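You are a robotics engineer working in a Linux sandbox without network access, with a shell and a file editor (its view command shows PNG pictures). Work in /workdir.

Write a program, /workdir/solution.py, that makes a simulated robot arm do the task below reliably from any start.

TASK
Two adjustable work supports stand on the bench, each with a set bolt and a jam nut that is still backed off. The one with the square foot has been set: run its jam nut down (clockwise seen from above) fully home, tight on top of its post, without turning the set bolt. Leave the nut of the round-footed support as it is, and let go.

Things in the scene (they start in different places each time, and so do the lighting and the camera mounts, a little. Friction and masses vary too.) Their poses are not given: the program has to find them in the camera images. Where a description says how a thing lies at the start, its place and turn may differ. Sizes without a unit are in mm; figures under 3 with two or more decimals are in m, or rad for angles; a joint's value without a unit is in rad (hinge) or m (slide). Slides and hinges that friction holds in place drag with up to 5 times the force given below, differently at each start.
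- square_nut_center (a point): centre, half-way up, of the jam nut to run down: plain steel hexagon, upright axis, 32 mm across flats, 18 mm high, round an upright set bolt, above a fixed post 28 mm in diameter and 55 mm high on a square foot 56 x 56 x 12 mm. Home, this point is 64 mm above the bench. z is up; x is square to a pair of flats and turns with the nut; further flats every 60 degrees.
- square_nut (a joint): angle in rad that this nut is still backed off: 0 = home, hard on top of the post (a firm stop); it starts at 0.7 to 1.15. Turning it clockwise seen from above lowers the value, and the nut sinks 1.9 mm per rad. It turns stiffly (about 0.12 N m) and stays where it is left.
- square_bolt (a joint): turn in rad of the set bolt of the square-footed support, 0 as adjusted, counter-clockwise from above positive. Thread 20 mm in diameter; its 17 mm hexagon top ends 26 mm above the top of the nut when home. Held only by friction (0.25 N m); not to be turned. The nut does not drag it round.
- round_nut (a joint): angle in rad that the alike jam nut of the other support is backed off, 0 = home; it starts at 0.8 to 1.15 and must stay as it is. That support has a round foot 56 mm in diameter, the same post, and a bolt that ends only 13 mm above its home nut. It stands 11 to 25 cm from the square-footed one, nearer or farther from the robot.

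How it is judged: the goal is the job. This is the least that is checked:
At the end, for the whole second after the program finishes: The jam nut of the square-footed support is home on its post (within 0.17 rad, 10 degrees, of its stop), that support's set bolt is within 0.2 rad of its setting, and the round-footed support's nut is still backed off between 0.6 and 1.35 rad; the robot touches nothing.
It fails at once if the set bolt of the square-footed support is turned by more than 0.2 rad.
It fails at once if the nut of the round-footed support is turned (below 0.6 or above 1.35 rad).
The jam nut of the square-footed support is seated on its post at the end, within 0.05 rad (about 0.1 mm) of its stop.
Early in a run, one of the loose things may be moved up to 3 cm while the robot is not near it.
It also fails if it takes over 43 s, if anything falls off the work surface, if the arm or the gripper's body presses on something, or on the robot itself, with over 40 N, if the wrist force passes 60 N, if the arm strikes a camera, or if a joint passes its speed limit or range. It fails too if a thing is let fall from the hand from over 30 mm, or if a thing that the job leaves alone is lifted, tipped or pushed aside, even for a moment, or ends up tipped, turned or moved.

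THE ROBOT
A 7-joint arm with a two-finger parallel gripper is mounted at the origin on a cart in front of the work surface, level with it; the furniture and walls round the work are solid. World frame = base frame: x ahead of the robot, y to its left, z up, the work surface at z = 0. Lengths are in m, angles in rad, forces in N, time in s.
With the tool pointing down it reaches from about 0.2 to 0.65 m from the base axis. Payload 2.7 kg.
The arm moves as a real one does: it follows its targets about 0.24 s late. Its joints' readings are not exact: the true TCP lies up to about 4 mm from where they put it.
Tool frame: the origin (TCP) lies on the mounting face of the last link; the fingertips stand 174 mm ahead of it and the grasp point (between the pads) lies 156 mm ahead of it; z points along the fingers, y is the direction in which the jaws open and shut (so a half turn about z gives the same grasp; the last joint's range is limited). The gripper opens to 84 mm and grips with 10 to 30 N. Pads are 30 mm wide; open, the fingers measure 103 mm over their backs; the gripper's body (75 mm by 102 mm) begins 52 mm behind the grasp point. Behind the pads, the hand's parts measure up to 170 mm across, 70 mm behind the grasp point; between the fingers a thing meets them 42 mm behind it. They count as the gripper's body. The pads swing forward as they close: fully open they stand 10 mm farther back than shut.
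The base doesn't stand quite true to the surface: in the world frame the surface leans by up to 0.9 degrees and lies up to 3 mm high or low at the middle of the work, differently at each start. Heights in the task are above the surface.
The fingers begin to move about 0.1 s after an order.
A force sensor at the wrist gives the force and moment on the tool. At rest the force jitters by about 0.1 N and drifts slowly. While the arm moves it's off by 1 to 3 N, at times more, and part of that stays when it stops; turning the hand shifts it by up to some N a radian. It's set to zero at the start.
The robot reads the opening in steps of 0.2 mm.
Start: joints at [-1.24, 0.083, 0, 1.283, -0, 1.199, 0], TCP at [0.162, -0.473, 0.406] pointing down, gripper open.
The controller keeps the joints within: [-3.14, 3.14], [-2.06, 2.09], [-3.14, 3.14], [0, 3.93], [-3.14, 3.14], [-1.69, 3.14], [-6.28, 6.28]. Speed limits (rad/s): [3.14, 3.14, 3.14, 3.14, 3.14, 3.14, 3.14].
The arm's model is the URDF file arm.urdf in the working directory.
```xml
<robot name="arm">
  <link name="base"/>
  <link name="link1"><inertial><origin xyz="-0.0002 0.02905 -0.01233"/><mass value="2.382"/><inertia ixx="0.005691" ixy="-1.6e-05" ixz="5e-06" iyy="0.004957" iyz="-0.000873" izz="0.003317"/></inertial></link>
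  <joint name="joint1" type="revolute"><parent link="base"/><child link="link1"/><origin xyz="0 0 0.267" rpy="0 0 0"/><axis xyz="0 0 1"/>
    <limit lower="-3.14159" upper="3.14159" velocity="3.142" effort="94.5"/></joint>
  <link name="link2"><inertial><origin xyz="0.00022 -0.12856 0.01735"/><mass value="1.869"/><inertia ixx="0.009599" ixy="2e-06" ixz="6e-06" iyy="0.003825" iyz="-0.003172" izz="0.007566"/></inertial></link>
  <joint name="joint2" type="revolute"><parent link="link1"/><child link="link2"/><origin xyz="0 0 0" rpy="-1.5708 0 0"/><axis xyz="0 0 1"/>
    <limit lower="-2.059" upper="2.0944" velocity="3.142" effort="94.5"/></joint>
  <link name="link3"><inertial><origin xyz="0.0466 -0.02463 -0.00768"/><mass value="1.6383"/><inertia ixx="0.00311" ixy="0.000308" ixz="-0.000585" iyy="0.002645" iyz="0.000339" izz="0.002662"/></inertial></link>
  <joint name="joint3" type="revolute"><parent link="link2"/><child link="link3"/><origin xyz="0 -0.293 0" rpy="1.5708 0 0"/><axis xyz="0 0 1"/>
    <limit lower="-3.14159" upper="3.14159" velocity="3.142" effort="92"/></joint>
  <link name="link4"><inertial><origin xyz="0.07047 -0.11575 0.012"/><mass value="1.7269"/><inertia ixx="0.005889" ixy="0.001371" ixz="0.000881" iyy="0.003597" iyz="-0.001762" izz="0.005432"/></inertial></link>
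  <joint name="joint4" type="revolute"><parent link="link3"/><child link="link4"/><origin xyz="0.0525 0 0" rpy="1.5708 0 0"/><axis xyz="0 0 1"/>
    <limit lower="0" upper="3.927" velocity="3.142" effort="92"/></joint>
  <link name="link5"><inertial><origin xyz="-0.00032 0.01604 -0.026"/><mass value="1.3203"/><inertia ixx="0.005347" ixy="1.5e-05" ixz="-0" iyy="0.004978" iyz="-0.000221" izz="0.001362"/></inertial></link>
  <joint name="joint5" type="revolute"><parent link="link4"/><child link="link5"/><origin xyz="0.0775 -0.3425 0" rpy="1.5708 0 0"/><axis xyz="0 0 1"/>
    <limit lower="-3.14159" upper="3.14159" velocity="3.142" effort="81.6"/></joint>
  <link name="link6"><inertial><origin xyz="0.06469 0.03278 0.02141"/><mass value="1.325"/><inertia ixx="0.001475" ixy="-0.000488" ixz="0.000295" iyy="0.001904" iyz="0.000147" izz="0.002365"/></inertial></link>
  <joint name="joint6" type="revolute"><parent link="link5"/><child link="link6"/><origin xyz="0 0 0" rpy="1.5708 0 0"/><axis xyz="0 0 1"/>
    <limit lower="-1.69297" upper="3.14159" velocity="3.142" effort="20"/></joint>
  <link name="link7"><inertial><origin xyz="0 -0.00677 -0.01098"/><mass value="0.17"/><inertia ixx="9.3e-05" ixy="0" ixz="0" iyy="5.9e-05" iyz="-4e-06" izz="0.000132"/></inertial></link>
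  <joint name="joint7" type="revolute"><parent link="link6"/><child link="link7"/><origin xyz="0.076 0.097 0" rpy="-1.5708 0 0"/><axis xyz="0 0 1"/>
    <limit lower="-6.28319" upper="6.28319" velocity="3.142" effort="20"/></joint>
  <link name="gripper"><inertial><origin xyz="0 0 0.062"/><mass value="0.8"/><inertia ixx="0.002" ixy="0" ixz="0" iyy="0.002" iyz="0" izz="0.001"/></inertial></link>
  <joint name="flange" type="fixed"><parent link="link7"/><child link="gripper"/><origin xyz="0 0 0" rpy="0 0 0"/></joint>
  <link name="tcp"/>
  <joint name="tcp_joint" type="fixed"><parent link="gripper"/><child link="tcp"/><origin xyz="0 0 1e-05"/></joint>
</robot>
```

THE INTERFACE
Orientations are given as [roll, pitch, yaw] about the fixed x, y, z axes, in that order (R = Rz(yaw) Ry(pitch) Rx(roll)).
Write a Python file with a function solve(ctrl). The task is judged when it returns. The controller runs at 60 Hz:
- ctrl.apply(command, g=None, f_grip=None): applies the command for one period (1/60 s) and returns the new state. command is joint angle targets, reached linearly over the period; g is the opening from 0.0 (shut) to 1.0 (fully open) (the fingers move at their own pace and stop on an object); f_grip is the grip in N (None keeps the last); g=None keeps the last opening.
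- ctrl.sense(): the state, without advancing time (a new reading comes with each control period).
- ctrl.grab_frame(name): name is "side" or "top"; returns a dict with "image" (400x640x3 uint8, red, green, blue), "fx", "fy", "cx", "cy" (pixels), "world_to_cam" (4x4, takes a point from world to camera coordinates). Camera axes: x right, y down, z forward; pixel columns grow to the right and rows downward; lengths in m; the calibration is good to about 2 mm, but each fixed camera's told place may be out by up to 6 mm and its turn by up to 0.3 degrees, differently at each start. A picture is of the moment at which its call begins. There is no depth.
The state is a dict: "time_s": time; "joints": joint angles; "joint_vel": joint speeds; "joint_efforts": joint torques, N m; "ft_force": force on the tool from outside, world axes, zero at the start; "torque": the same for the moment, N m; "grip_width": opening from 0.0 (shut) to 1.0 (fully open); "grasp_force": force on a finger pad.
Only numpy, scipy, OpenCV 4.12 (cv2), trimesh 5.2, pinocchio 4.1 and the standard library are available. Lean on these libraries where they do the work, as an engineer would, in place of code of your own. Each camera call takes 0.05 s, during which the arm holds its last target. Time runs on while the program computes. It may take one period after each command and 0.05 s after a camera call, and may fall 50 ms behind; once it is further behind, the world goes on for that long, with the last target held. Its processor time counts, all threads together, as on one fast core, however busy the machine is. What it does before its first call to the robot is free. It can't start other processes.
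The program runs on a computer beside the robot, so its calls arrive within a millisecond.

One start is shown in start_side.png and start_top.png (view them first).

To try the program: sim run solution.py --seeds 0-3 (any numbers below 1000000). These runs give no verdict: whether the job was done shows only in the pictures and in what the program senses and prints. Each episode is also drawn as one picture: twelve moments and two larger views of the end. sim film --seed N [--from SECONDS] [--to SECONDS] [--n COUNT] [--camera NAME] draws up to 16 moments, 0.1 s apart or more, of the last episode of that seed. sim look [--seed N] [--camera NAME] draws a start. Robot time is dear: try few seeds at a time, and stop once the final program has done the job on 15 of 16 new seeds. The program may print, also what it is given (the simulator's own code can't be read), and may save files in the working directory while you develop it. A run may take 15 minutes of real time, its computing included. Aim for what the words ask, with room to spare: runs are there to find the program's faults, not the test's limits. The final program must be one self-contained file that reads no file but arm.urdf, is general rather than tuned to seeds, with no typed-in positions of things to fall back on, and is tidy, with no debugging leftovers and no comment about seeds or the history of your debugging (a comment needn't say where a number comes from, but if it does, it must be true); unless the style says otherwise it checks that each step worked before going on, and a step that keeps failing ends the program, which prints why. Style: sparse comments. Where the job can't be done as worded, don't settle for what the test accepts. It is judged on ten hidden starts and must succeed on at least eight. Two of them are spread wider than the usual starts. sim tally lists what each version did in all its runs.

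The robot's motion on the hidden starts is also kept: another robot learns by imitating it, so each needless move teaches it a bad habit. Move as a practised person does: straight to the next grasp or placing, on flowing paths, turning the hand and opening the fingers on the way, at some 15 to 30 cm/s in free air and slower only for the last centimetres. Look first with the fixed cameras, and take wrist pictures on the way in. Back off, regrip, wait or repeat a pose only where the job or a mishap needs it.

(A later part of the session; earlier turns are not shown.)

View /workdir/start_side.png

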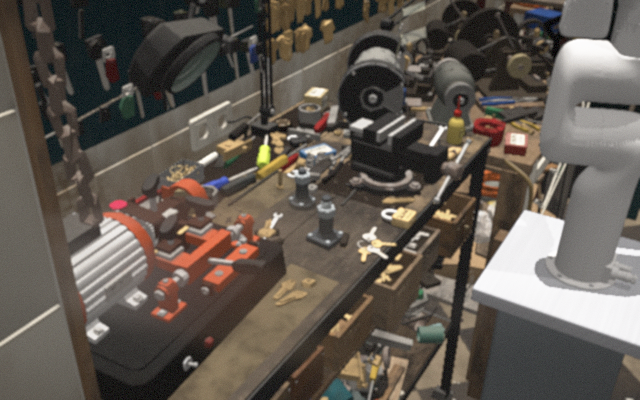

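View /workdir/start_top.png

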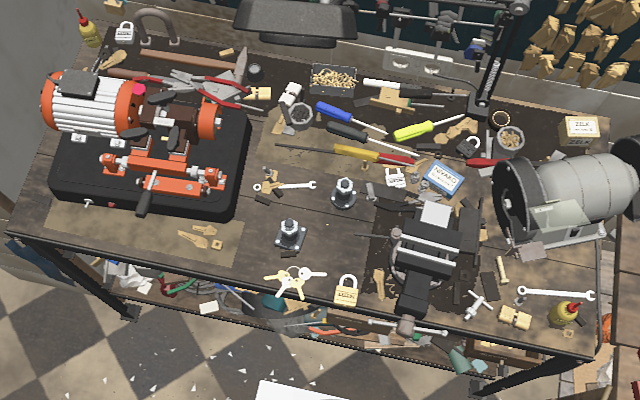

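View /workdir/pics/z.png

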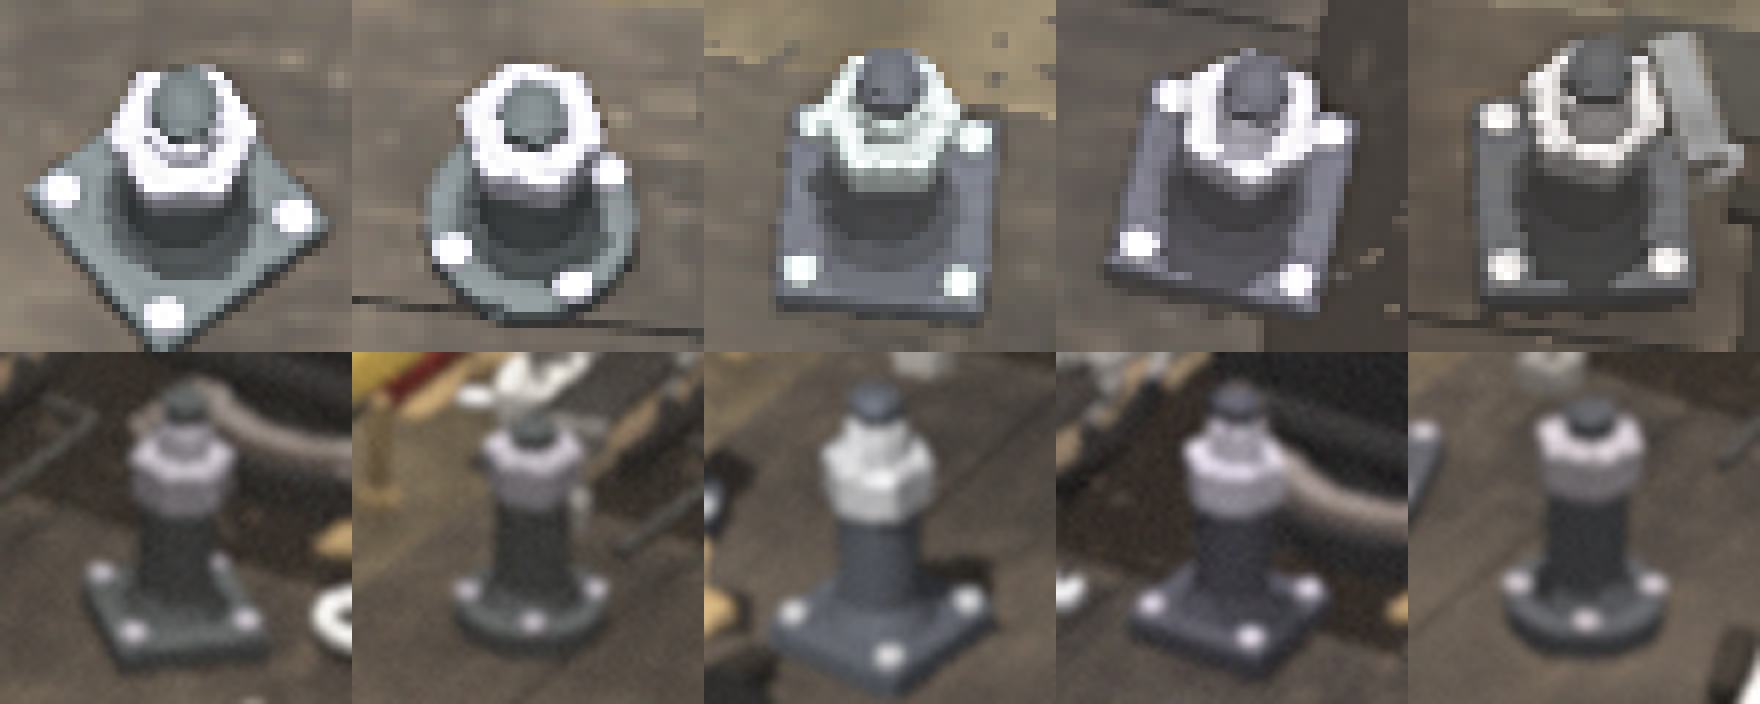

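```bash
cd /workdir; cat > vis.py <<'E'
"""Run the jam nut of the square-footed work support down onto its post."""
from collections import deque
from itertools import permutations, product

import cv2
import numpy as np
import pinocchio as pin
from scipy.interpolate import BPoly
from scipy.ndimage import maximum_filter

cv2.setNumThreads(1)

NUT_FLATS = 0.032
NUT_Z = 0.066  # centre of a backed-off nut
LEAD = 0.0019  # m per rad
BOLT_TOP = {"square": 0.099, "round": 0.086}
SIXTH = np.pi / 3


class Failure(Exception):
    pass


# ---------------------------------------------------------------- vision

STEEL_TOP, STEEL_SIDE, DARK_TOP, DARK_SIDE = (255 * np.eye(4)).tolist()
STEEL, DARK = (STEEL_TOP, STEEL_SIDE), (DARK_TOP, DARK_SIDE)
CONTRAST = np.float32([0.65, 0.35, 0.1, -0.08])  # of these four surfaces against the bench
BLUR = {"top": 0.4, "side": 0.9}


def prism(sides, flats, z0, z1, yaw=0.0, centre=(0.0, 0.0)):
    a = yaw + (np.arange(2 * sides) + 0.5) * 2 * np.pi / sides
    r = flats / 2 / np.cos(np.pi / sides)
    return np.column_stack([centre[0] + r * np.cos(a), centre[1] + r * np.sin(a), np.repeat([z0, z1], sides)])


def support_model(kind, foot_yaw=None, nut_yaw=None):
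    """Convex parts from the bottom up; a part whose yaw is unknown is drawn round."""
    if kind == "square" and foot_yaw is not None:
        parts = [(prism(4, 0.056, 0, 0.012, foot_yaw), DARK)]
    else:
        parts = [(prism(20, 0.056, 0, 0.012), DARK)]
    if foot_yaw is not None:
        r = 0.029 if kind == "square" else 0.022
        for a in foot_yaw + np.pi / 4 + np.arange(4) * np.pi / 2:
            parts.append((prism(8, 0.008, 0.012, 0.014, 0, (r * np.cos(a), r * np.sin(a))), STEEL))
    low, high, top = NUT_Z - 0.009, NUT_Z + 0.009, BOLT_TOP[kind]
    nut = prism(16, 1.05 * NUT_FLATS, low, high) if nut_yaw is None else prism(6, NUT_FLATS, low, high, nut_yaw)
    return parts + [(prism(16, 0.028, 0.012, 0.055), DARK), (nut, STEEL),
                    (prism(12, 0.020, high, top - 0.009), STEEL), (prism(12, 0.0175, top - 0.009, top), DARK)]


class View:
    def __init__(self, frame, name):
        self.blur = BLUR[name]
        self.grey = frame["image"][..., 2].astype(np.float32)  # blue sets steel off from wood and brass
        K = np.array([[frame["fx"], 0, frame["cx"]], [0, frame["fy"], frame["cy"]], [0, 0, 1]])
        self.P = K @ np.asarray(frame["world_to_cam"])[:3]

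    def project(self, points):
        h = points @ self.P[:, :3].T + self.P[:, 3]
        return h[..., :2] / h[..., 2:]

    def patch(self, corner, shape, margin=0):
        h, w = shape[:2]
        centre = (corner[0] + (w - 1) / 2, corner[1] + (h - 1) / 2)
        return cv2.getRectSubPix(self.grey, (w + 2 * margin, h + 2 * margin), centre)

    def render(self, parts, base, shift=(0.0, 0.0), zoom=3):
        """Share of each pixel that each surface covers, and the corner of that patch in the image."""
        ends = self.project(base + np.array([[0, 0, 0], [0, 0, 0.08]])) + shift
        corner = np.floor(ends.min(0)).astype(int) - 24
        w, h = np.ceil(ends.max(0)).astype(int) + 24 - corner
        canvas = np.zeros((h * zoom, w * zoom, 4), np.uint8)
        for vertices, (top, side) in parts:
            uv = (self.project(base + vertices) + shift - corner + 0.5) * zoom - 0.5
            uv = np.rint(16 * uv).astype(np.int32)
            cv2.fillConvexPoly(canvas, cv2.convexHull(uv), side, shift=4)
            cv2.fillConvexPoly(canvas, uv[len(uv) // 2:], top, shift=4)
        cover = cv2.resize(canvas, (w, h), interpolation=cv2.INTER_AREA).astype(np.float32) / 255
        return cv2.GaussianBlur(cover, (0, 0), self.blur), corner

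    def correlate(self, parts, base, reach, shift=(0, 0)):
        """Normalised correlation with the model for each pixel shift within reach."""
        cover, corner = self.render(parts, base, shift)
        mask = cv2.dilate(np.float32(cover.sum(2) > 0.5), np.ones((5, 5)))
        template = cover @ CONTRAST
        template = mask * (template - template[mask > 0].mean())
        image = self.patch(corner, mask.shape, reach)
        dot, s1, s2 = (cv2.matchTemplate(a, b, cv2.TM_CCORR)
                       for a, b in ((image, template), (image, mask), (image ** 2, mask)))
        n = mask.sum()
        return dot / np.linalg.norm(template) / np.sqrt(s2 - s1 ** 2 / n + 50 * n)

    def match(self, parts, base, reach, shift=(0, 0)):
        _, score, _, at = cv2.minMaxLoc(self.correlate(parts, base, reach, shift))
        return score, np.array(at) - reach + shift

    def fit(self, parts, base, shift):
        """Sub-pixel shift and misfit round the nut, with the shade of each surface left free."""
        cover, corner = self.render(parts, base, shift, zoom=6)
        image = self.patch(corner, cover.shape)
        nut = self.project(base + prism(16, 0.046, NUT_Z - 0.011, NUT_Z + 0.011)) + shift - corner
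        near = cv2.fillConvexPoly(np.zeros(image.shape, np.uint8), cv2.convexHull(np.int32(np.rint(nut))), 1) > 0
        dv, du = np.gradient(cover @ CONTRAST)
        A, b = np.dstack([cover, np.ones_like(du), du, dv])[near], image[near]
        weight = np.ones_like(b)
        for _ in range(3):
            x = np.linalg.lstsq(A * weight[:, None], b * weight, rcond=None)[0]
            error = ((A @ x - b) / (0.5 * b.std())) ** 2
            weight = 1 / np.sqrt(1 + error)
        gain = x[:4] @ CONTRAST / (CONTRAST @ CONTRAST)
        return np.log1p(error).mean(), shift - np.clip(x[5:] / gain, -0.7, 0.7)


def find_candidates(top, side, count=5):
    """Places on the bench within reach where both cameras see something like a support."""
    tile, step, n = 0.1, 0.002, 50
    xs, ys = 0.2 + step * np.arange(5 * n), -0.4 + step * np.arange(8 * n)
    grid = np.stack(np.meshgrid(xs, ys, [NUT_Z], indexing="ij"), -1)[:, :, 0]
    score = np.zeros((2,) + grid.shape[:2])
    for k, kind in enumerate(BOLT_TOP):
        parts = support_model(kind)
        for i, j in product(range(0, len(xs), n), range(0, len(ys), n)):
            points = grid[i:i + n, j:j + n]
            middle = points[0, 0] + [tile / 2, tile / 2, 0]
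            for view, slack, weight in ((top, 0, 1.0), (side, 8, 0.6)):
                shift = np.rint(view.project(points) - view.project(middle)).astype(int)
                reach = int(np.abs(shift).max()) + slack
                best = maximum_filter(view.correlate(parts, middle * [1, 1, 0], reach), 2 * slack + 1)
                score[k, i:i + n, j:j + n] += weight * best[shift[..., 1] + reach, shift[..., 0] + reach]
    score = score.max(0)
    peaks = score == maximum_filter(score, 21)
    return grid[peaks][np.argsort(-score[peaks])[:count]] * [1, 1, 0]


def rate(views, kind, base):
    """How well a support of this kind fits here: score, yaw of the foot, pixel shift in each view."""
    rough = [view.match(support_model(kind), base, reach)[1] for view, reach in zip(views, (2, 10))]
    trials = []
    for yaw in np.arange(9) * np.pi / 18:
        parts = support_model(kind, yaw)
        scores, shifts = zip(*(view.match(parts, base, 2, shift) for view, shift in zip(views, rough)))
        trials.append((np.mean(scores), yaw, shifts))
    return max(trials, key=lambda trial: trial[0])


def measure_nut(views, base, foot_yaw, shifts):
    """Centre of the nut and the direction square to a pair of its flats."""
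    def settle(nut_yaw, shifts):
        parts = support_model("square", foot_yaw, nut_yaw)
        for _ in range(3):
            shifts = [view.fit(parts, base, shift)[1] for view, shift in zip(views, shifts)]
        return shifts

    shifts = settle(None, shifts)
    yaws = np.arange(12) * SIXTH / 12
    misfit = np.array([[view.fit(support_model("square", foot_yaw, yaw), base, shift)[0]
                        for view, shift in zip(views, shifts)] for yaw in yaws])
    global DBG; DBG = -np.exp(6j * yaws) @ misfit
    yaw = np.angle(-np.exp(6j * yaws) @ misfit.sum(1)) / 6
    shifts = settle(yaw, shifts)

    # The known height of the nut counts for more than either camera's ray.
    rows = [2.0 * np.array([0, 0, 1, -NUT_Z])]
    for view, shift in zip(views, shifts):
        uv = view.project(base + [0, 0, NUT_Z]) + shift
        planes = view.P[:2] - np.outer(uv, view.P[2])
        rows.extend(planes / np.linalg.norm(planes[:, :3], axis=1, keepdims=True))
    rows = np.array(rows)
    return np.linalg.lstsq(rows[:, :3], -rows[:, 3], rcond=None)[0], yaw


def locate_nut(views):
    places = find_candidates(*views)
    square, round_ = ([rate(views, kind, place) for place in places] for kind in BOLT_TOP)
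    pairs = sorted(((square[i][0] + round_[j][0], i, j) for i, j in permutations(range(len(places)), 2)
                    if 0.08 < np.linalg.norm(places[i] - places[j]) < 0.32), reverse=True)
    if not pairs:
        raise Failure("cannot find the two supports")
    score, i, j = pairs[0]
    rival = max(s for s, k, _ in pairs if k != i)
    global INFO; INFO = (places, square, round_, i, j, score - rival)
    if square[i][0] < 0.45 or score - rival < 0.02:
        raise Failure("cannot tell which support has the square foot")
    return measure_nut(views, places[i], *square[i][1:])
E
cat > tv.py <<'E'
import pickle,numpy as np,cv2,time,sys,vis
from vis import *
T=[]
for s in range(int(sys.argv[1]),int(sys.argv[2])):
    fr=pickle.load(open(f"data/s{s}.pkl","rb"))
    V=[View(fr[0][n],n) for n in("top","side")]
    t=time.process_time(); c,y=locate_nut(V); t=time.process_time()-t
    pl,sq,ro,i,j,m=vis.INFO
    print(s,f"{t:.2f}s",(c*1e3).round(1),f"yaw {np.degrees(y):.1f}",(np.degrees(np.angle(vis.DBG))/6).round(1),abs(vis.DBG).round(2),"foot",round(np.degrees(sq[i][1])),i,j,f"m {m:.2f}",np.round([a[0] for a in sq],2),np.round([a[0] for a in ro],2),sq[i][2][1],ro[j][2][1])
    tt=[]
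    for v,n,sh in zip(V,("top","side"),sq[i][2]):
        P=support_model("square",sq[i][1],y)
        for _ in range(4): sh=v.fit(P,pl[i],sh)[1]
        o=(v.project(pl[i]+[0,0,.06])+sh).astype(int)-[15,20]
        im=cv2.resize(fr[0][n]["image"][o[1]:o[1]+40,o[0]:o[0]+30,::-1],None,fx=6,fy=6,interpolation=cv2.INTER_CUBIC)
        for p in (v.project(pl[i]+P[-3][0][6:])+sh-o+.5)*6-.5: cv2.circle(im,tuple(np.rint(p).astype(int).tolist()),2,(0,0,255),-1)
        tt.append(im)
    T.append(np.hstack(tt))
while len(T)%5:T.append(T[0]*0)
cv2.imwrite("pics/z.png",np.vstack([np.hstack(T[i:i+5]) for i in range(0,len(T),5)]))
E
OPENBLAS_NUM_THREADS=1 python tv.py 0 20
```

View /workdir/pics/z.png

```text
0 0.52s [431.9 220.3  65.1] yaw 11.4 [11.6 10.9] [0.36 0.17] foot 10 2 1 m 0.27 [0.71 0.71 0.86 0.59 0.53] [0.84 0.85 0.63 0.6  0.54] [3 5] [2 5]
1 0.54s [571.6 -21.   69.2] yaw 6.2 [ 5.  27.9] [0.29 0.05] foot 20 1 0 m 0.13 [0.66 0.65 0.53 0.49 0.45] [0.77 0.63 0.54 0.53 0.48] [10 -8] [ 1 -2]
2 0.54s [494.2 191.8  65.2] yaw -12.2 [-10.6 -20. ] [0.34 0.08] foot 80 3 0 m 0.21 [0.66 0.61 0.58 0.81 0.53] [0.78 0.57 0.63 0.58 0.53] [-1  3] [-2  2]
3 0.56s [586.9 120.9  66.2] yaw 5.1 [4.7 6. ] [0.24 0.09] foot 20 2 0 m 0.21 [0.68 0.63 0.84 0.53 0.56] [0.84 0.6  0.64 0.54 0.56] [ 0 -1] [-1 -1]
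4 0.58s [432.9  59.4  65.8] yaw 11.0 [ 9.1 18.1] [0.31 0.09] foot 40 1 0 m 0.24 [0.61 0.82 0.58 0.48 0.57] [0.81 0.63 0.55 0.5  0.58] [-3  0] [-3  0]
5 0.58s [470.4 184.2  65.9] yaw -9.5 [-12.6   0.5] [0.22 0.08] foot 70 0 1 m 0.24 [0.83 0.61 0.58 0.57 0.49] [0.62 0.7  0.58 0.49 0.5 ] [0 0] [-2  0]
6 0.54s [466.1  14.9  66.3] yaw -16.0 [-19.   -9.1] [0.38 0.18] foot 0 3 0 m 0.25 [0.75 0.62 0.62 0.88 0.49] [0.87 0.59 0.58 0.65 0.5 ] [ 0 -1] [ 0 -1]
7 0.60s [557.  190.2  66.1] yaw -1.7 [-4.5  1.9] [0.19 0.14] foot 10 4 1 m 0.29 [0.65 0.65 0.63 0.63 0.7 ] [0.81 0.81 0.6  0.6  0.57] [ 0 -1] [ 0 -1]
8 0.61s [469.1 135.3  67.2] yaw -16.4 [-16.9 -10.7] [0.31 0.03] foot 80 0 1 m 0.26 [0.84 0.59 0.51 0.5  0.58] [0.63 0.63 0.55 0.52 0.49] [ 3 -3] [ 1 -9]
9 0.56s [574.7  22.4  70.2] yaw -18.0 [-20.1   4.1] [0.33 0.1 ] foot 80 2 0 m 0.02 [0.7  0.62 0.64 0.5  0.58] [0.83 0.56 0.56 0.51 0.54] [12 -9] [-1  7]
10 0.61s [540.2 197.5  65.3] yaw -13.4 [-14.  -12.5] [0.23 0.15] foot 70 1 0 m 0.30 [0.72 0.85 0.55 0.56 0.62] [0.85 0.64 0.57 0.57 0.64] [-1  2] [-3  2]
11 0.58s [537.1  70.3  65.8] yaw -3.6 [ -1.4 -15.3] [0.26 0.07] foot 30 1 0 m 0.34 [0.61 0.83 0.53 0.47 0.49] [0.74 0.61 0.55 0.51 0.51] [-9 -2] [-9 -2]
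12 0.55s [483.8 176.   66.1] yaw -18.1 [-18.9 -12.8] [0.24 0.04] foot 70 1 0 m 0.34 [0.68 0.81 0.5  0.45 0.55] [0.83 0.63 0.52 0.51 0.54] [ 0 -1] [0 0]
13 0.58s [570. 120.  66.] yaw 9.9 [10.6  7.9] [0.36 0.12] foot 10 2 0 m 0.18 [0.72 0.61 0.79 0.53 0.52] [0.86 0.59 0.59 0.54 0.56] [4 1] [5 0]
14 0.59s [526.1 184.6  66.4] yaw -29.4 [-26.9  15.9] [0.23 0.06] foot 40 1 0 m 0.36 [0.7  0.82 0.56 0.54 0.49] [0.85 0.61 0.58 0.54 0.5 ] [-1 -2] [-2 -1]
15 0.57s [398.5 227.1  65.6] yaw 26.8 [ 25.1 -28.4] [0.21 0.08] foot 50 1 0 m 0.32 [0.67 0.86 0.48 0.56 0.57] [0.78 0.65 0.53 0.54 0.54] [1 2] [0 2]
16 0.56s [502.7  86.3  66.6] yaw 5.6 [4.2 7.6] [0.26 0.19] foot 0 1 0 m 0.25 [0.65 0.83 0.58 0.58 0.58] [0.82 0.64 0.56 0.54 0.55] [-3 -3] [-2 -3]
17 0.58s [547.2  47.7  66.8] yaw -7.1 [-10.3   0.6] [0.29 0.13] foot 10 2 0 m 0.21 [0.67 0.58 0.79 0.53 0.53] [0.81 0.61 0.63 0.54 0.52] [ 0 -3] [ 0 -5]
Traceback (most recent call last):
  File "/workdir/tv.py", line 7, in <module>
    t=time.process_time(); c,y=locate_nut(V); t=time.process_time()-t
                               ~~~~~~~~~~^^^
  File "/workdir/vis.py", line 186, in locate_nut
    raise Failure("cannot tell which support has the square foot")
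vis.Failure: cannot tell which support has the square foot
```

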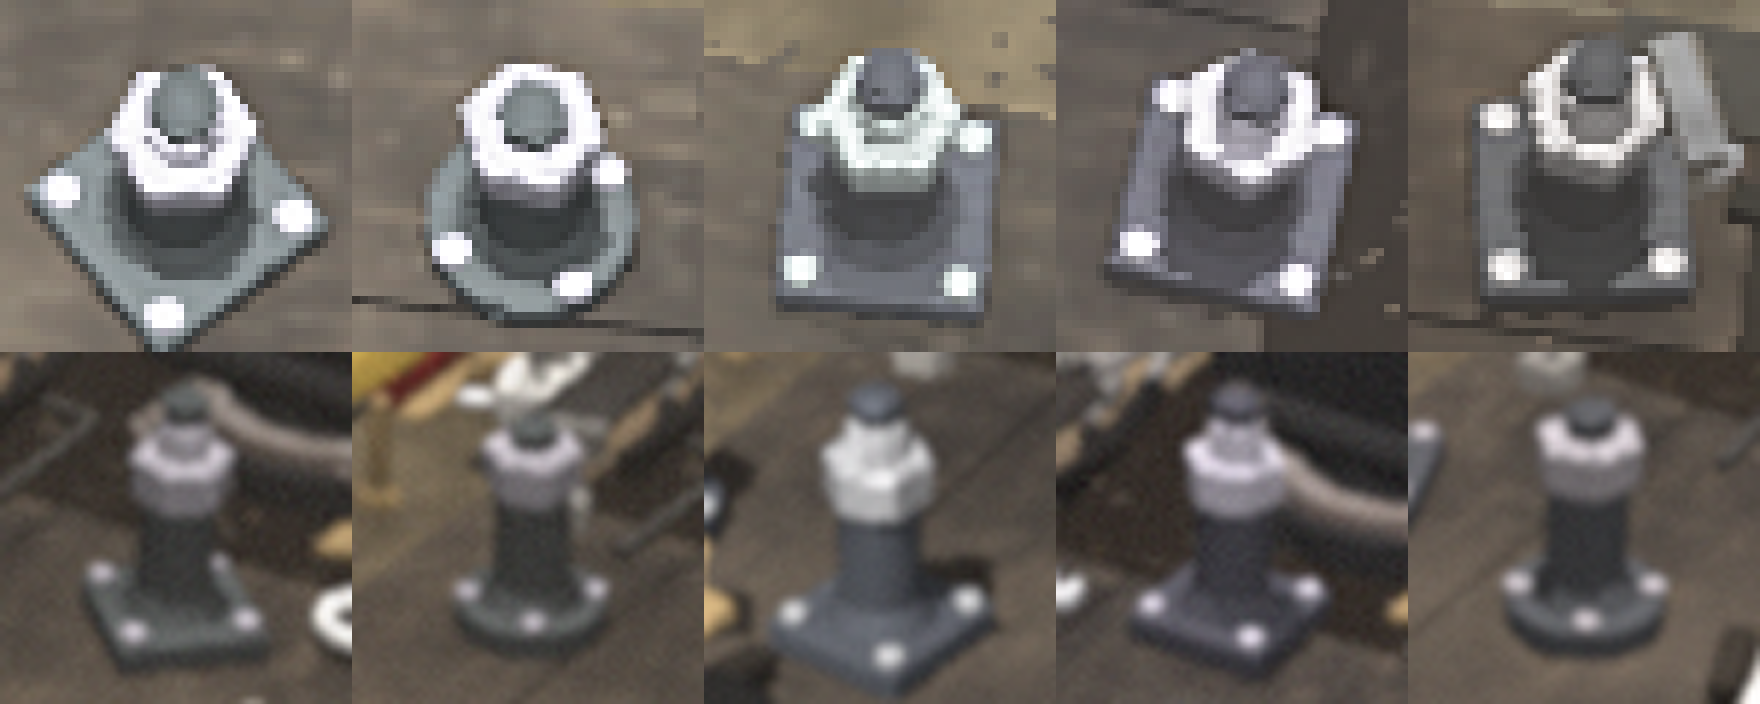

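```bash
cd /workdir; python - <<'E'
s=open('vis.py').read()
s=s.replace('''    peaks = score == maximum_filter(score, 21)
    return grid[peaks][np.argsort(-score[peaks])[:count]] * [1, 1, 0]
''','''    places = []
    for _ in range(count):
        places.append(grid.reshape(-1, 3)[score.argmax()])
        score[np.linalg.norm(grid - places[-1], axis=2) < 0.025] = -np.inf
    return np.array(places) * [1, 1, 0]
''')
s=s.replace('''frame["image"][..., 2].astype(np.float32)  # blue sets steel off from wood and brass''','''frame["image"].min(2).astype(np.float32)  # dims coloured things against steel''')
s=s.replace('''        mask = cv2.dilate(np.float32(cover.sum(2) > 0.5), np.ones((5, 5)))
        template = cover @ CONTRAST
        template = mask * (template - template[mask > 0].mean())
''','''        body = cover.sum(2)
        mask = 0.75 * body ** 2 + 0.25 * cv2.dilate(body, np.ones((5, 5)))  # the background counts less
        template = cover @ CONTRAST
        template -= np.average(template, weights=mask)
''').replace("((image, template), (image","((image, mask * template), (image").replace("dot / np.linalg.norm(template) / np.sqrt(s2 - s1 ** 2 / n + 50 * n)","dot / np.sqrt((mask * template ** 2).sum() * (s2 - s1 ** 2 / n + 50 * n))")
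a=s.index("def rate(");b=s.index("def measure_nut")
s=s[:a]+'''def rate(top, side, kind, base):
    """Score of a support of this kind for each shift of the side view, with its top shift and foot yaw."""
    models = {yaw: support_model(kind, yaw) for yaw in np.arange(9) * np.pi / 18}
    (score, shift), yaw = max(((peak(top.correlate(parts, base, 3)), yaw) for yaw, parts in models.items()),
                              key=lambda trial: trial[0][0])
    return Rating((score + side.correlate(models[yaw], base, 12)) / 2, shift, yaw)


'''+s[b:]
a=s.index("    def match(");b=s.index("    def fit(")
s=s[:a]+s[b:]
s=s.replace("def correlate(self, parts, base, reach, shift=(0, 0)):","def correlate(self, parts, base, reach):").replace("self.render(parts, base, shift)\n","self.render(parts, base)\n")
s=s.replace("def find_candidates(",'''def peak(scores):
    _, best, _, at = cv2.minMaxLoc(scores)
    return best, np.array(at) - len(scores) // 2


def find_candidates(''')
s=s.replace("import deque","import deque, namedtuple").replace('''"side": 0.9}\n''','''"side": 0.9}\nRating = namedtuple("Rating", "scores top_shift foot_yaw")\n''')
a=s.index("def locate_nut")
s=s[:a]+'''def locate_nut(views):
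    places = find_candidates(*views)
    square, round_ = ([rate(*views, kind, place) for place in places] for kind in BOLT_TOP)
    # The cameras disagree by nearly the same shift at both supports.
    pairs = {(i, j): peak(square[i].scores + maximum_filter(round_[j].scores, 5))
             for i, j in permutations(range(len(places)), 2) if 0.08 < np.linalg.norm(places[i] - places[j]) < 0.32}
    if not pairs:
        raise Failure("cannot find the two supports")
    i, j = max(pairs, key=lambda pair: pairs[pair][0])
    score, side_shift = pairs[i, j]
    rival = max(pairs[pair][0] for pair in pairs if pair[0] != i)
    global INFO; INFO = (places, square, round_, i, j, score, score - rival, side_shift)
    if score < 1.1 or score - rival < 0.02:
        raise Failure("cannot tell which support has the square foot")
    return measure_nut(views, places[i], square[i].foot_yaw, (square[i].top_shift, side_shift))
'''
open('vis.py','w').write(s)
s=open('tv.py').read()
s=s.replace("i,j,m=","i,j,sc,m,ss=").replace("a[0] for","a.scores.max() for").replace("sq[i][2][1],ro[j][2][1]","ss,peak(sq[i].scores)[1],peak(ro[j].scores)[1],sq[i].top_shift").replace("sq[i][1]","sq[i].foot_yaw").replace("sq[i][2]","(sq[i].top_shift,ss)").replace('f"m {','f"sc {sc:.2f} m {')
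open('tv.py','w').write(s)
E
OPENBLAS_NUM_THREADS=1 python tv.py 0 20
```

View /workdir/pics/z.png

```text
0 0.42s [431.9 220.4  65.1] yaw 11.7 [11.8 11.4] [0.35 0.18] foot 10 1 0 sc 1.73 m 0.25 [0.72 0.87 0.62 0.59 0.53] [0.85 0.66 0.65 0.59 0.59] [3 4] [3 4] [1 4] [-1  0]
1 0.43s [581.7 -13.1  66.8] yaw 5.1 [ 4.4 26.5] [0.3  0.03] foot 20 1 0 sc 1.44 m 0.12 [0.67 0.67 0.59 0.56 0.45] [0.81 0.66 0.59 0.6  0.51] [ 0 -3] [10 -8] [ 1 -3] [ 1 -1]
2 0.45s [494.2 191.8  65.2] yaw -12.2 [-10.7 -20. ] [0.33 0.07] foot 80 2 0 sc 1.66 m 0.25 [0.68 0.63 0.84 0.59 0.59] [0.82 0.6  0.62 0.58 0.64] [0 3] [0 3] [-2  2] [0 1]
3 0.42s [586.9 120.9  66.2] yaw 5.2 [4.8 6.2] [0.25 0.1 ] foot 20 2 0 sc 1.70 m 0.28 [0.69 0.66 0.85 0.58 0.58] [0.85 0.62 0.68 0.59 0.59] [ 0 -1] [ 0 -1] [-1 -1] [-1  1]
4 0.45s [432.9  59.4  65.8] yaw 10.7 [ 8.9 18. ] [0.34 0.09] foot 40 1 0 sc 1.66 m 0.20 [0.63 0.83 0.64 0.55 0.54] [0.83 0.65 0.6  0.55 0.55] [-3  0] [-3  0] [-3  0] [0 0]
5 0.45s [470.4 184.1  65.9] yaw -9.9 [-13.1  -0.4] [0.22 0.09] foot 70 0 1 sc 1.57 m 0.31 [0.84 0.64 0.62 0.55 0.5 ] [0.63 0.73 0.6  0.56 0.53] [-1  0] [-1  0] [-2  0] [0 0]
6 0.42s [466.1  14.9  66.3] yaw -16.1 [-18.8  -9.1] [0.4  0.17] foot 0 1 0 sc 1.76 m 0.23 [0.74 0.89 0.66 0.62 0.55] [0.87 0.69 0.63 0.61 0.56] [ 0 -1] [ 0 -1] [ 0 -1] [0 0]
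7 0.47s [557.  190.2  66.1] yaw -2.1 [-4.1  0.6] [0.18 0.13] foot 10 2 1 sc 1.54 m 0.26 [0.66 0.67 0.72 0.56 0.61] [0.64 0.82 0.61 0.57 0.63] [ 0 -2] [ 0 -2] [ 0 -1] [1 0]
8 0.46s [469.2 135.3  67.2] yaw -16.4 [-16.9 -12.2] [0.32 0.04] foot 80 0 1 sc 1.55 m 0.30 [0.87 0.62 0.57 0.56 0.56] [0.66 0.68 0.6  0.57 0.55] [ 2 -3] [ 2 -3] [ 2 -3] [0 0]
Traceback (most recent call last):
  File "/workdir/tv.py", line 7, in <module>
    t=time.process_time(); c,y=locate_nut(V); t=time.process_time()-t
                               ~~~~~~~~~~^^^
  File "/workdir/vis.py", line 191, in locate_nut
    raise Failure("cannot tell which support has the square foot")
vis.Failure: cannot tell which support has the square foot
```

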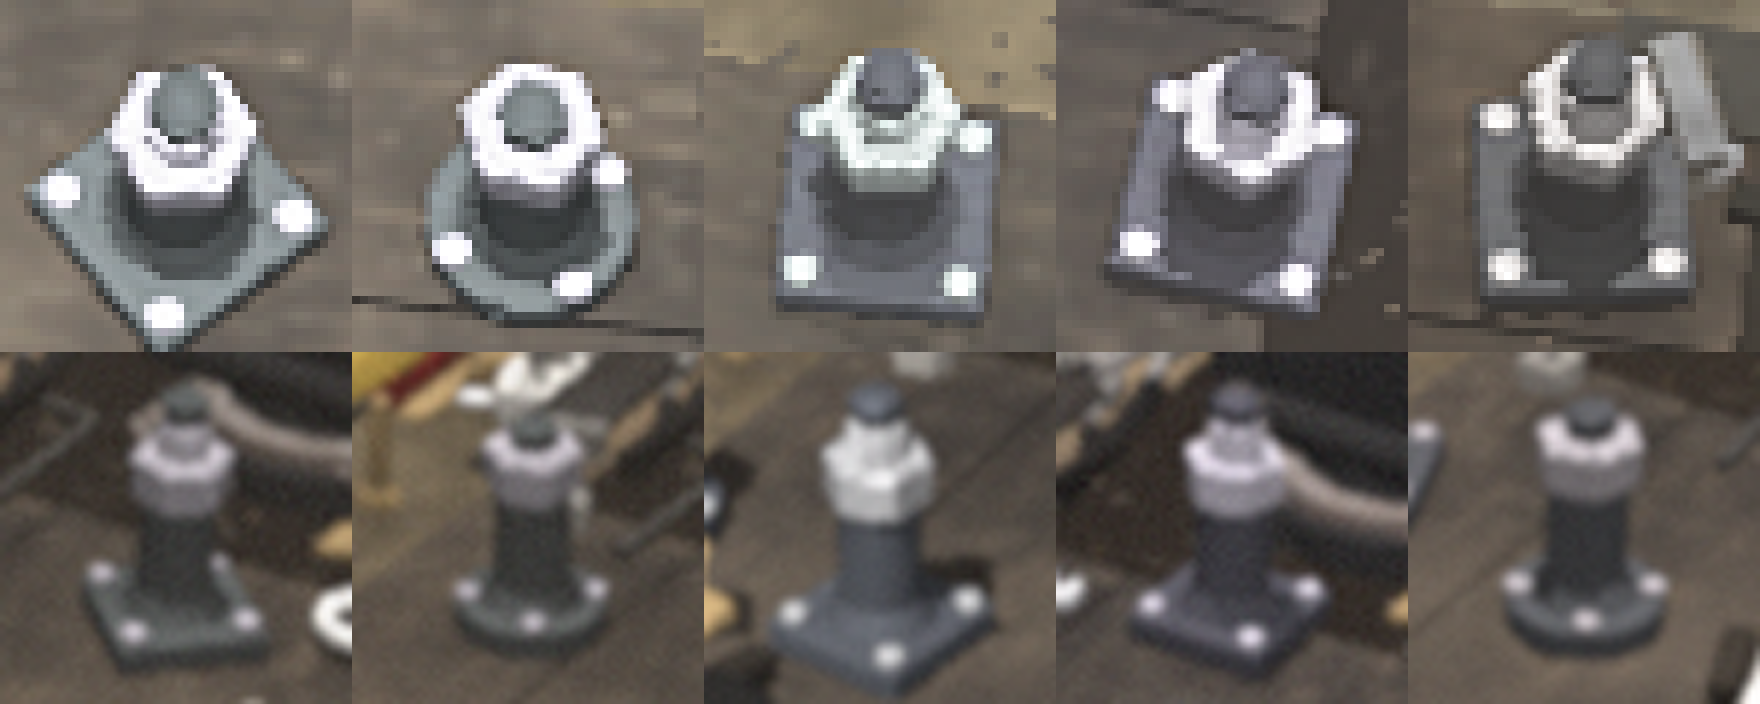

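```bash
cd /workdir; python - <<'E'
s=open('vis.py').read()
a=s.index("    def correlate(");b=s.index("    def fit(")
s=s[:a]+'''    def correlate(self, parts, base, reach):
        """Agreement of the image's edges with the model's for each pixel shift within reach."""
        cover, corner = self.render(parts, base)
        template = edges(cover @ CONTRAST, 0.15)
        scores = sum(cv2.matchTemplate(crop(e, corner, t.shape, reach), t, cv2.TM_CCORR)
                     for e, t in zip(self.edges, template))
        return scores / np.hypot(*template).sum()

'''+s[b:]
a=s.index("    def patch(");b=s.index("    def render(")
s=s[:a]+s[b:]
s=s.replace("self.patch(corner, cover.shape)","crop(self.grey, corner, cover.shape)")
s=s.replace("class View:",'''def edges(image, faint):
    """Gradient directions, fading out where the slope is below `faint`."""
    g = np.array([cv2.Sobel(image, cv2.CV_32F, 1 - k, k, scale=1 / 8) for k in (0, 1)])
    return g / np.sqrt((g ** 2).sum(0) + faint ** 2)


def crop(image, corner, shape, margin=0):
    h, w = shape[:2]
    centre = (corner[0] + (w - 1) / 2, corner[1] + (h - 1) / 2)
    return cv2.getRectSubPix(image, (w + 2 * margin, h + 2 * margin), centre)


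class View:''')
s=s.replace("        K = np","        self.edges = edges(self.grey, 0.06 * float(self.grey.mean()))\n        K = np")
s=s.replace("score < 1.1 or score - rival < 0.02","score < 0")
open('vis.py','w').write(s)
E
OPENBLAS_NUM_THREADS=1 python tv.py 0 20
```

```text
0 0.33s [431.9 220.3  65.1] yaw 11.6 [11.8 11.1] [0.35 0.18] foot 10 1 0 sc 1.42 m 0.50 [0.42 0.73 0.32 0.29 0.3 ] [0.69 0.49 0.34 0.39 0.4 ] [3 5] [3 5] [1 5] [-1  0]
1 0.35s [581.7 -12.7  66.7] yaw 5.2 [ 4.4 28.3] [0.3  0.04] foot 20 2 0 sc 1.02 m 0.08 [0.38 0.33 0.37 0.26 0.28] [0.65 0.37 0.39 0.35 0.29] [ 0 -2] [ 0 -2] [ 1 -2] [ 1 -1]
2 0.35s [494.2 191.8  65.2] yaw -12.3 [-10.7 -20.2] [0.33 0.07] foot 80 1 0 sc 1.34 m 0.34 [0.45 0.67 0.28 0.34 0.25] [0.67 0.43 0.33 0.29 0.35] [-1  3] [-1  3] [-2  2] [0 0]
3 0.33s [586.9 120.9  66.2] yaw 5.2 [4.8 6.2] [0.26 0.12] foot 20 1 0 sc 1.43 m 0.44 [0.47 0.7  0.31 0.32 0.33] [0.72 0.52 0.39 0.42 0.46] [-1 -1] [-1 -1] [-1  0] [0 0]
4 0.34s [432.9  59.4  65.8] yaw 10.7 [ 8.9 18. ] [0.34 0.09] foot 40 1 0 sc 1.44 m 0.44 [0.45 0.72 0.31 0.3  0.43] [0.71 0.54 0.36 0.31 0.37] [-3  0] [-3  0] [-3  0] [0 0]
5 0.36s [470.4 184.1  65.9] yaw -9.9 [-13.1  -0.4] [0.22 0.09] foot 70 1 0 sc 1.38 m 0.38 [0.47 0.72 0.33 0.36 0.3 ] [0.66 0.52 0.37 0.4  0.38] [-1  0] [-1  0] [-2  1] [0 0]
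6 0.30s [466.1  14.9  66.3] yaw -16.1 [-18.8  -9.1] [0.4  0.17] foot 0 1 0 sc 1.50 m 0.44 [0.5  0.75 0.33 0.29 0.37] [0.75 0.53 0.38 0.47 0.41] [ 0 -1] [ 0 -1] [ 0 -1] [0 0]
7 0.32s [557.  190.1  66.1] yaw -1.6 [-4.1  1.5] [0.18 0.14] foot 10 1 0 sc 1.27 m 0.33 [0.4  0.59 0.29 0.29 0.33] [0.68 0.45 0.33 0.41 0.41] [ 0 -1] [ 0 -1] [ 0 -1] [1 0]
8 0.34s [469.2 135.3  67.2] yaw -16.4 [-16.9 -12.2] [0.32 0.04] foot 80 0 1 sc 1.14 m 0.30 [0.71 0.34 0.33 0.33 0.46] [0.5  0.43 0.4  0.39 0.34] [ 2 -3] [ 2 -3] [ 2 -2] [0 0]
9 0.32s [585.   39.5  64. ] yaw -21.5 [-20.4  16.7] [0.33 0.05] foot 80 1 0 sc 1.25 m 0.29 [0.45 0.52 0.32 0.31 0.32] [0.73 0.4  0.38 0.41 0.39] [0 6] [0 6] [-1  7] [0 0]
10 0.34s [540.2 197.5  65.3] yaw -13.6 [-14.6 -12. ] [0.23 0.16] foot 70 1 0 sc 1.36 m 0.39 [0.44 0.67 0.29 0.36 0.24] [0.69 0.49 0.34 0.34 0.28] [-1  2] [-1  2] [-2  2] [0 0]
11 0.32s [537.1  70.3  65.8] yaw -3.9 [ -1.7 -14.7] [0.27 0.07] foot 30 1 0 sc 1.26 m 0.43 [0.35 0.65 0.32 0.26 0.26] [0.61 0.42 0.35 0.39 0.26] [-10  -2] [-10  -2] [-9 -2] [ 0 -1]
12 0.33s [483.8 176.   66.1] yaw -18.3 [-19.2 -12.9] [0.25 0.04] foot 70 1 0 sc 1.45 m 0.44 [0.44 0.73 0.31 0.37 0.32] [0.71 0.57 0.35 0.4  0.4 ] [0 0] [0 0] [0 1] [0 1]
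13 0.32s [570.  119.9  66. ] yaw 9.7 [10.6  7.4] [0.37 0.13] foot 10 1 0 sc 1.47 m 0.47 [0.47 0.71 0.32 0.36 0.32] [0.76 0.53 0.36 0.44 0.4 ] [4 1] [4 1] [5 0] [0 0]
14 0.35s [526.1 184.6  66.4] yaw -29.3 [-26.9  16.2] [0.24 0.06] foot 40 1 0 sc 1.31 m 0.33 [0.4  0.62 0.31 0.32 0.27] [0.69 0.44 0.36 0.36 0.3 ] [-1 -2] [-1 -2] [-2 -2] [ 1 -1]
15 0.35s [398.5 227.1  65.6] yaw 26.8 [ 25.2 -28.5] [0.23 0.08] foot 50 0 1 sc 1.33 m 0.35 [0.73 0.43 0.26 0.38 0.31] [0.55 0.6  0.37 0.38 0.36] [1 2] [1 2] [0 2] [0 0]
16 0.35s [502.7  86.3  66.6] yaw 5.6 [4.4 7.4] [0.28 0.19] foot 0 1 0 sc 1.45 m 0.44 [0.47 0.7  0.32 0.33 0.32] [0.75 0.54 0.35 0.41 0.43] [-3 -3] [-3 -3] [-2 -3] [ 0 -1]
17 0.34s [547.2  47.7  66.8] yaw -7.2 [-10.4   0.6] [0.29 0.13] foot 10 1 0 sc 1.31 m 0.36 [0.41 0.63 0.3  0.28 0.27] [0.68 0.46 0.32 0.42 0.35] [ 0 -3] [ 0 -3] [ 0 -4] [ 0 -1]
18 0.35s [618.6 106.4  66.1] yaw 17.4 [19.5 12.8] [0.24 0.11] foot 70 1 0 sc 1.35 m 0.34 [0.45 0.66 0.3  0.3  0.3 ] [0.68 0.56 0.35 0.4  0.42] [ 0 -1] [ 0 -1] [0 0] [ 0 -1]
19 0.37s [583.9 109.8  66.3] yaw 18.3 [17.3 25.4] [0.29 0.05] foot 40 1 0 sc 1.40 m 0.45 [0.44 0.7  0.3  0.32 0.24] [0.7  0.51 0.38 0.38 0.28] [ 0 -1] [ 0 -1] [-1 -2] [0 0]
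```

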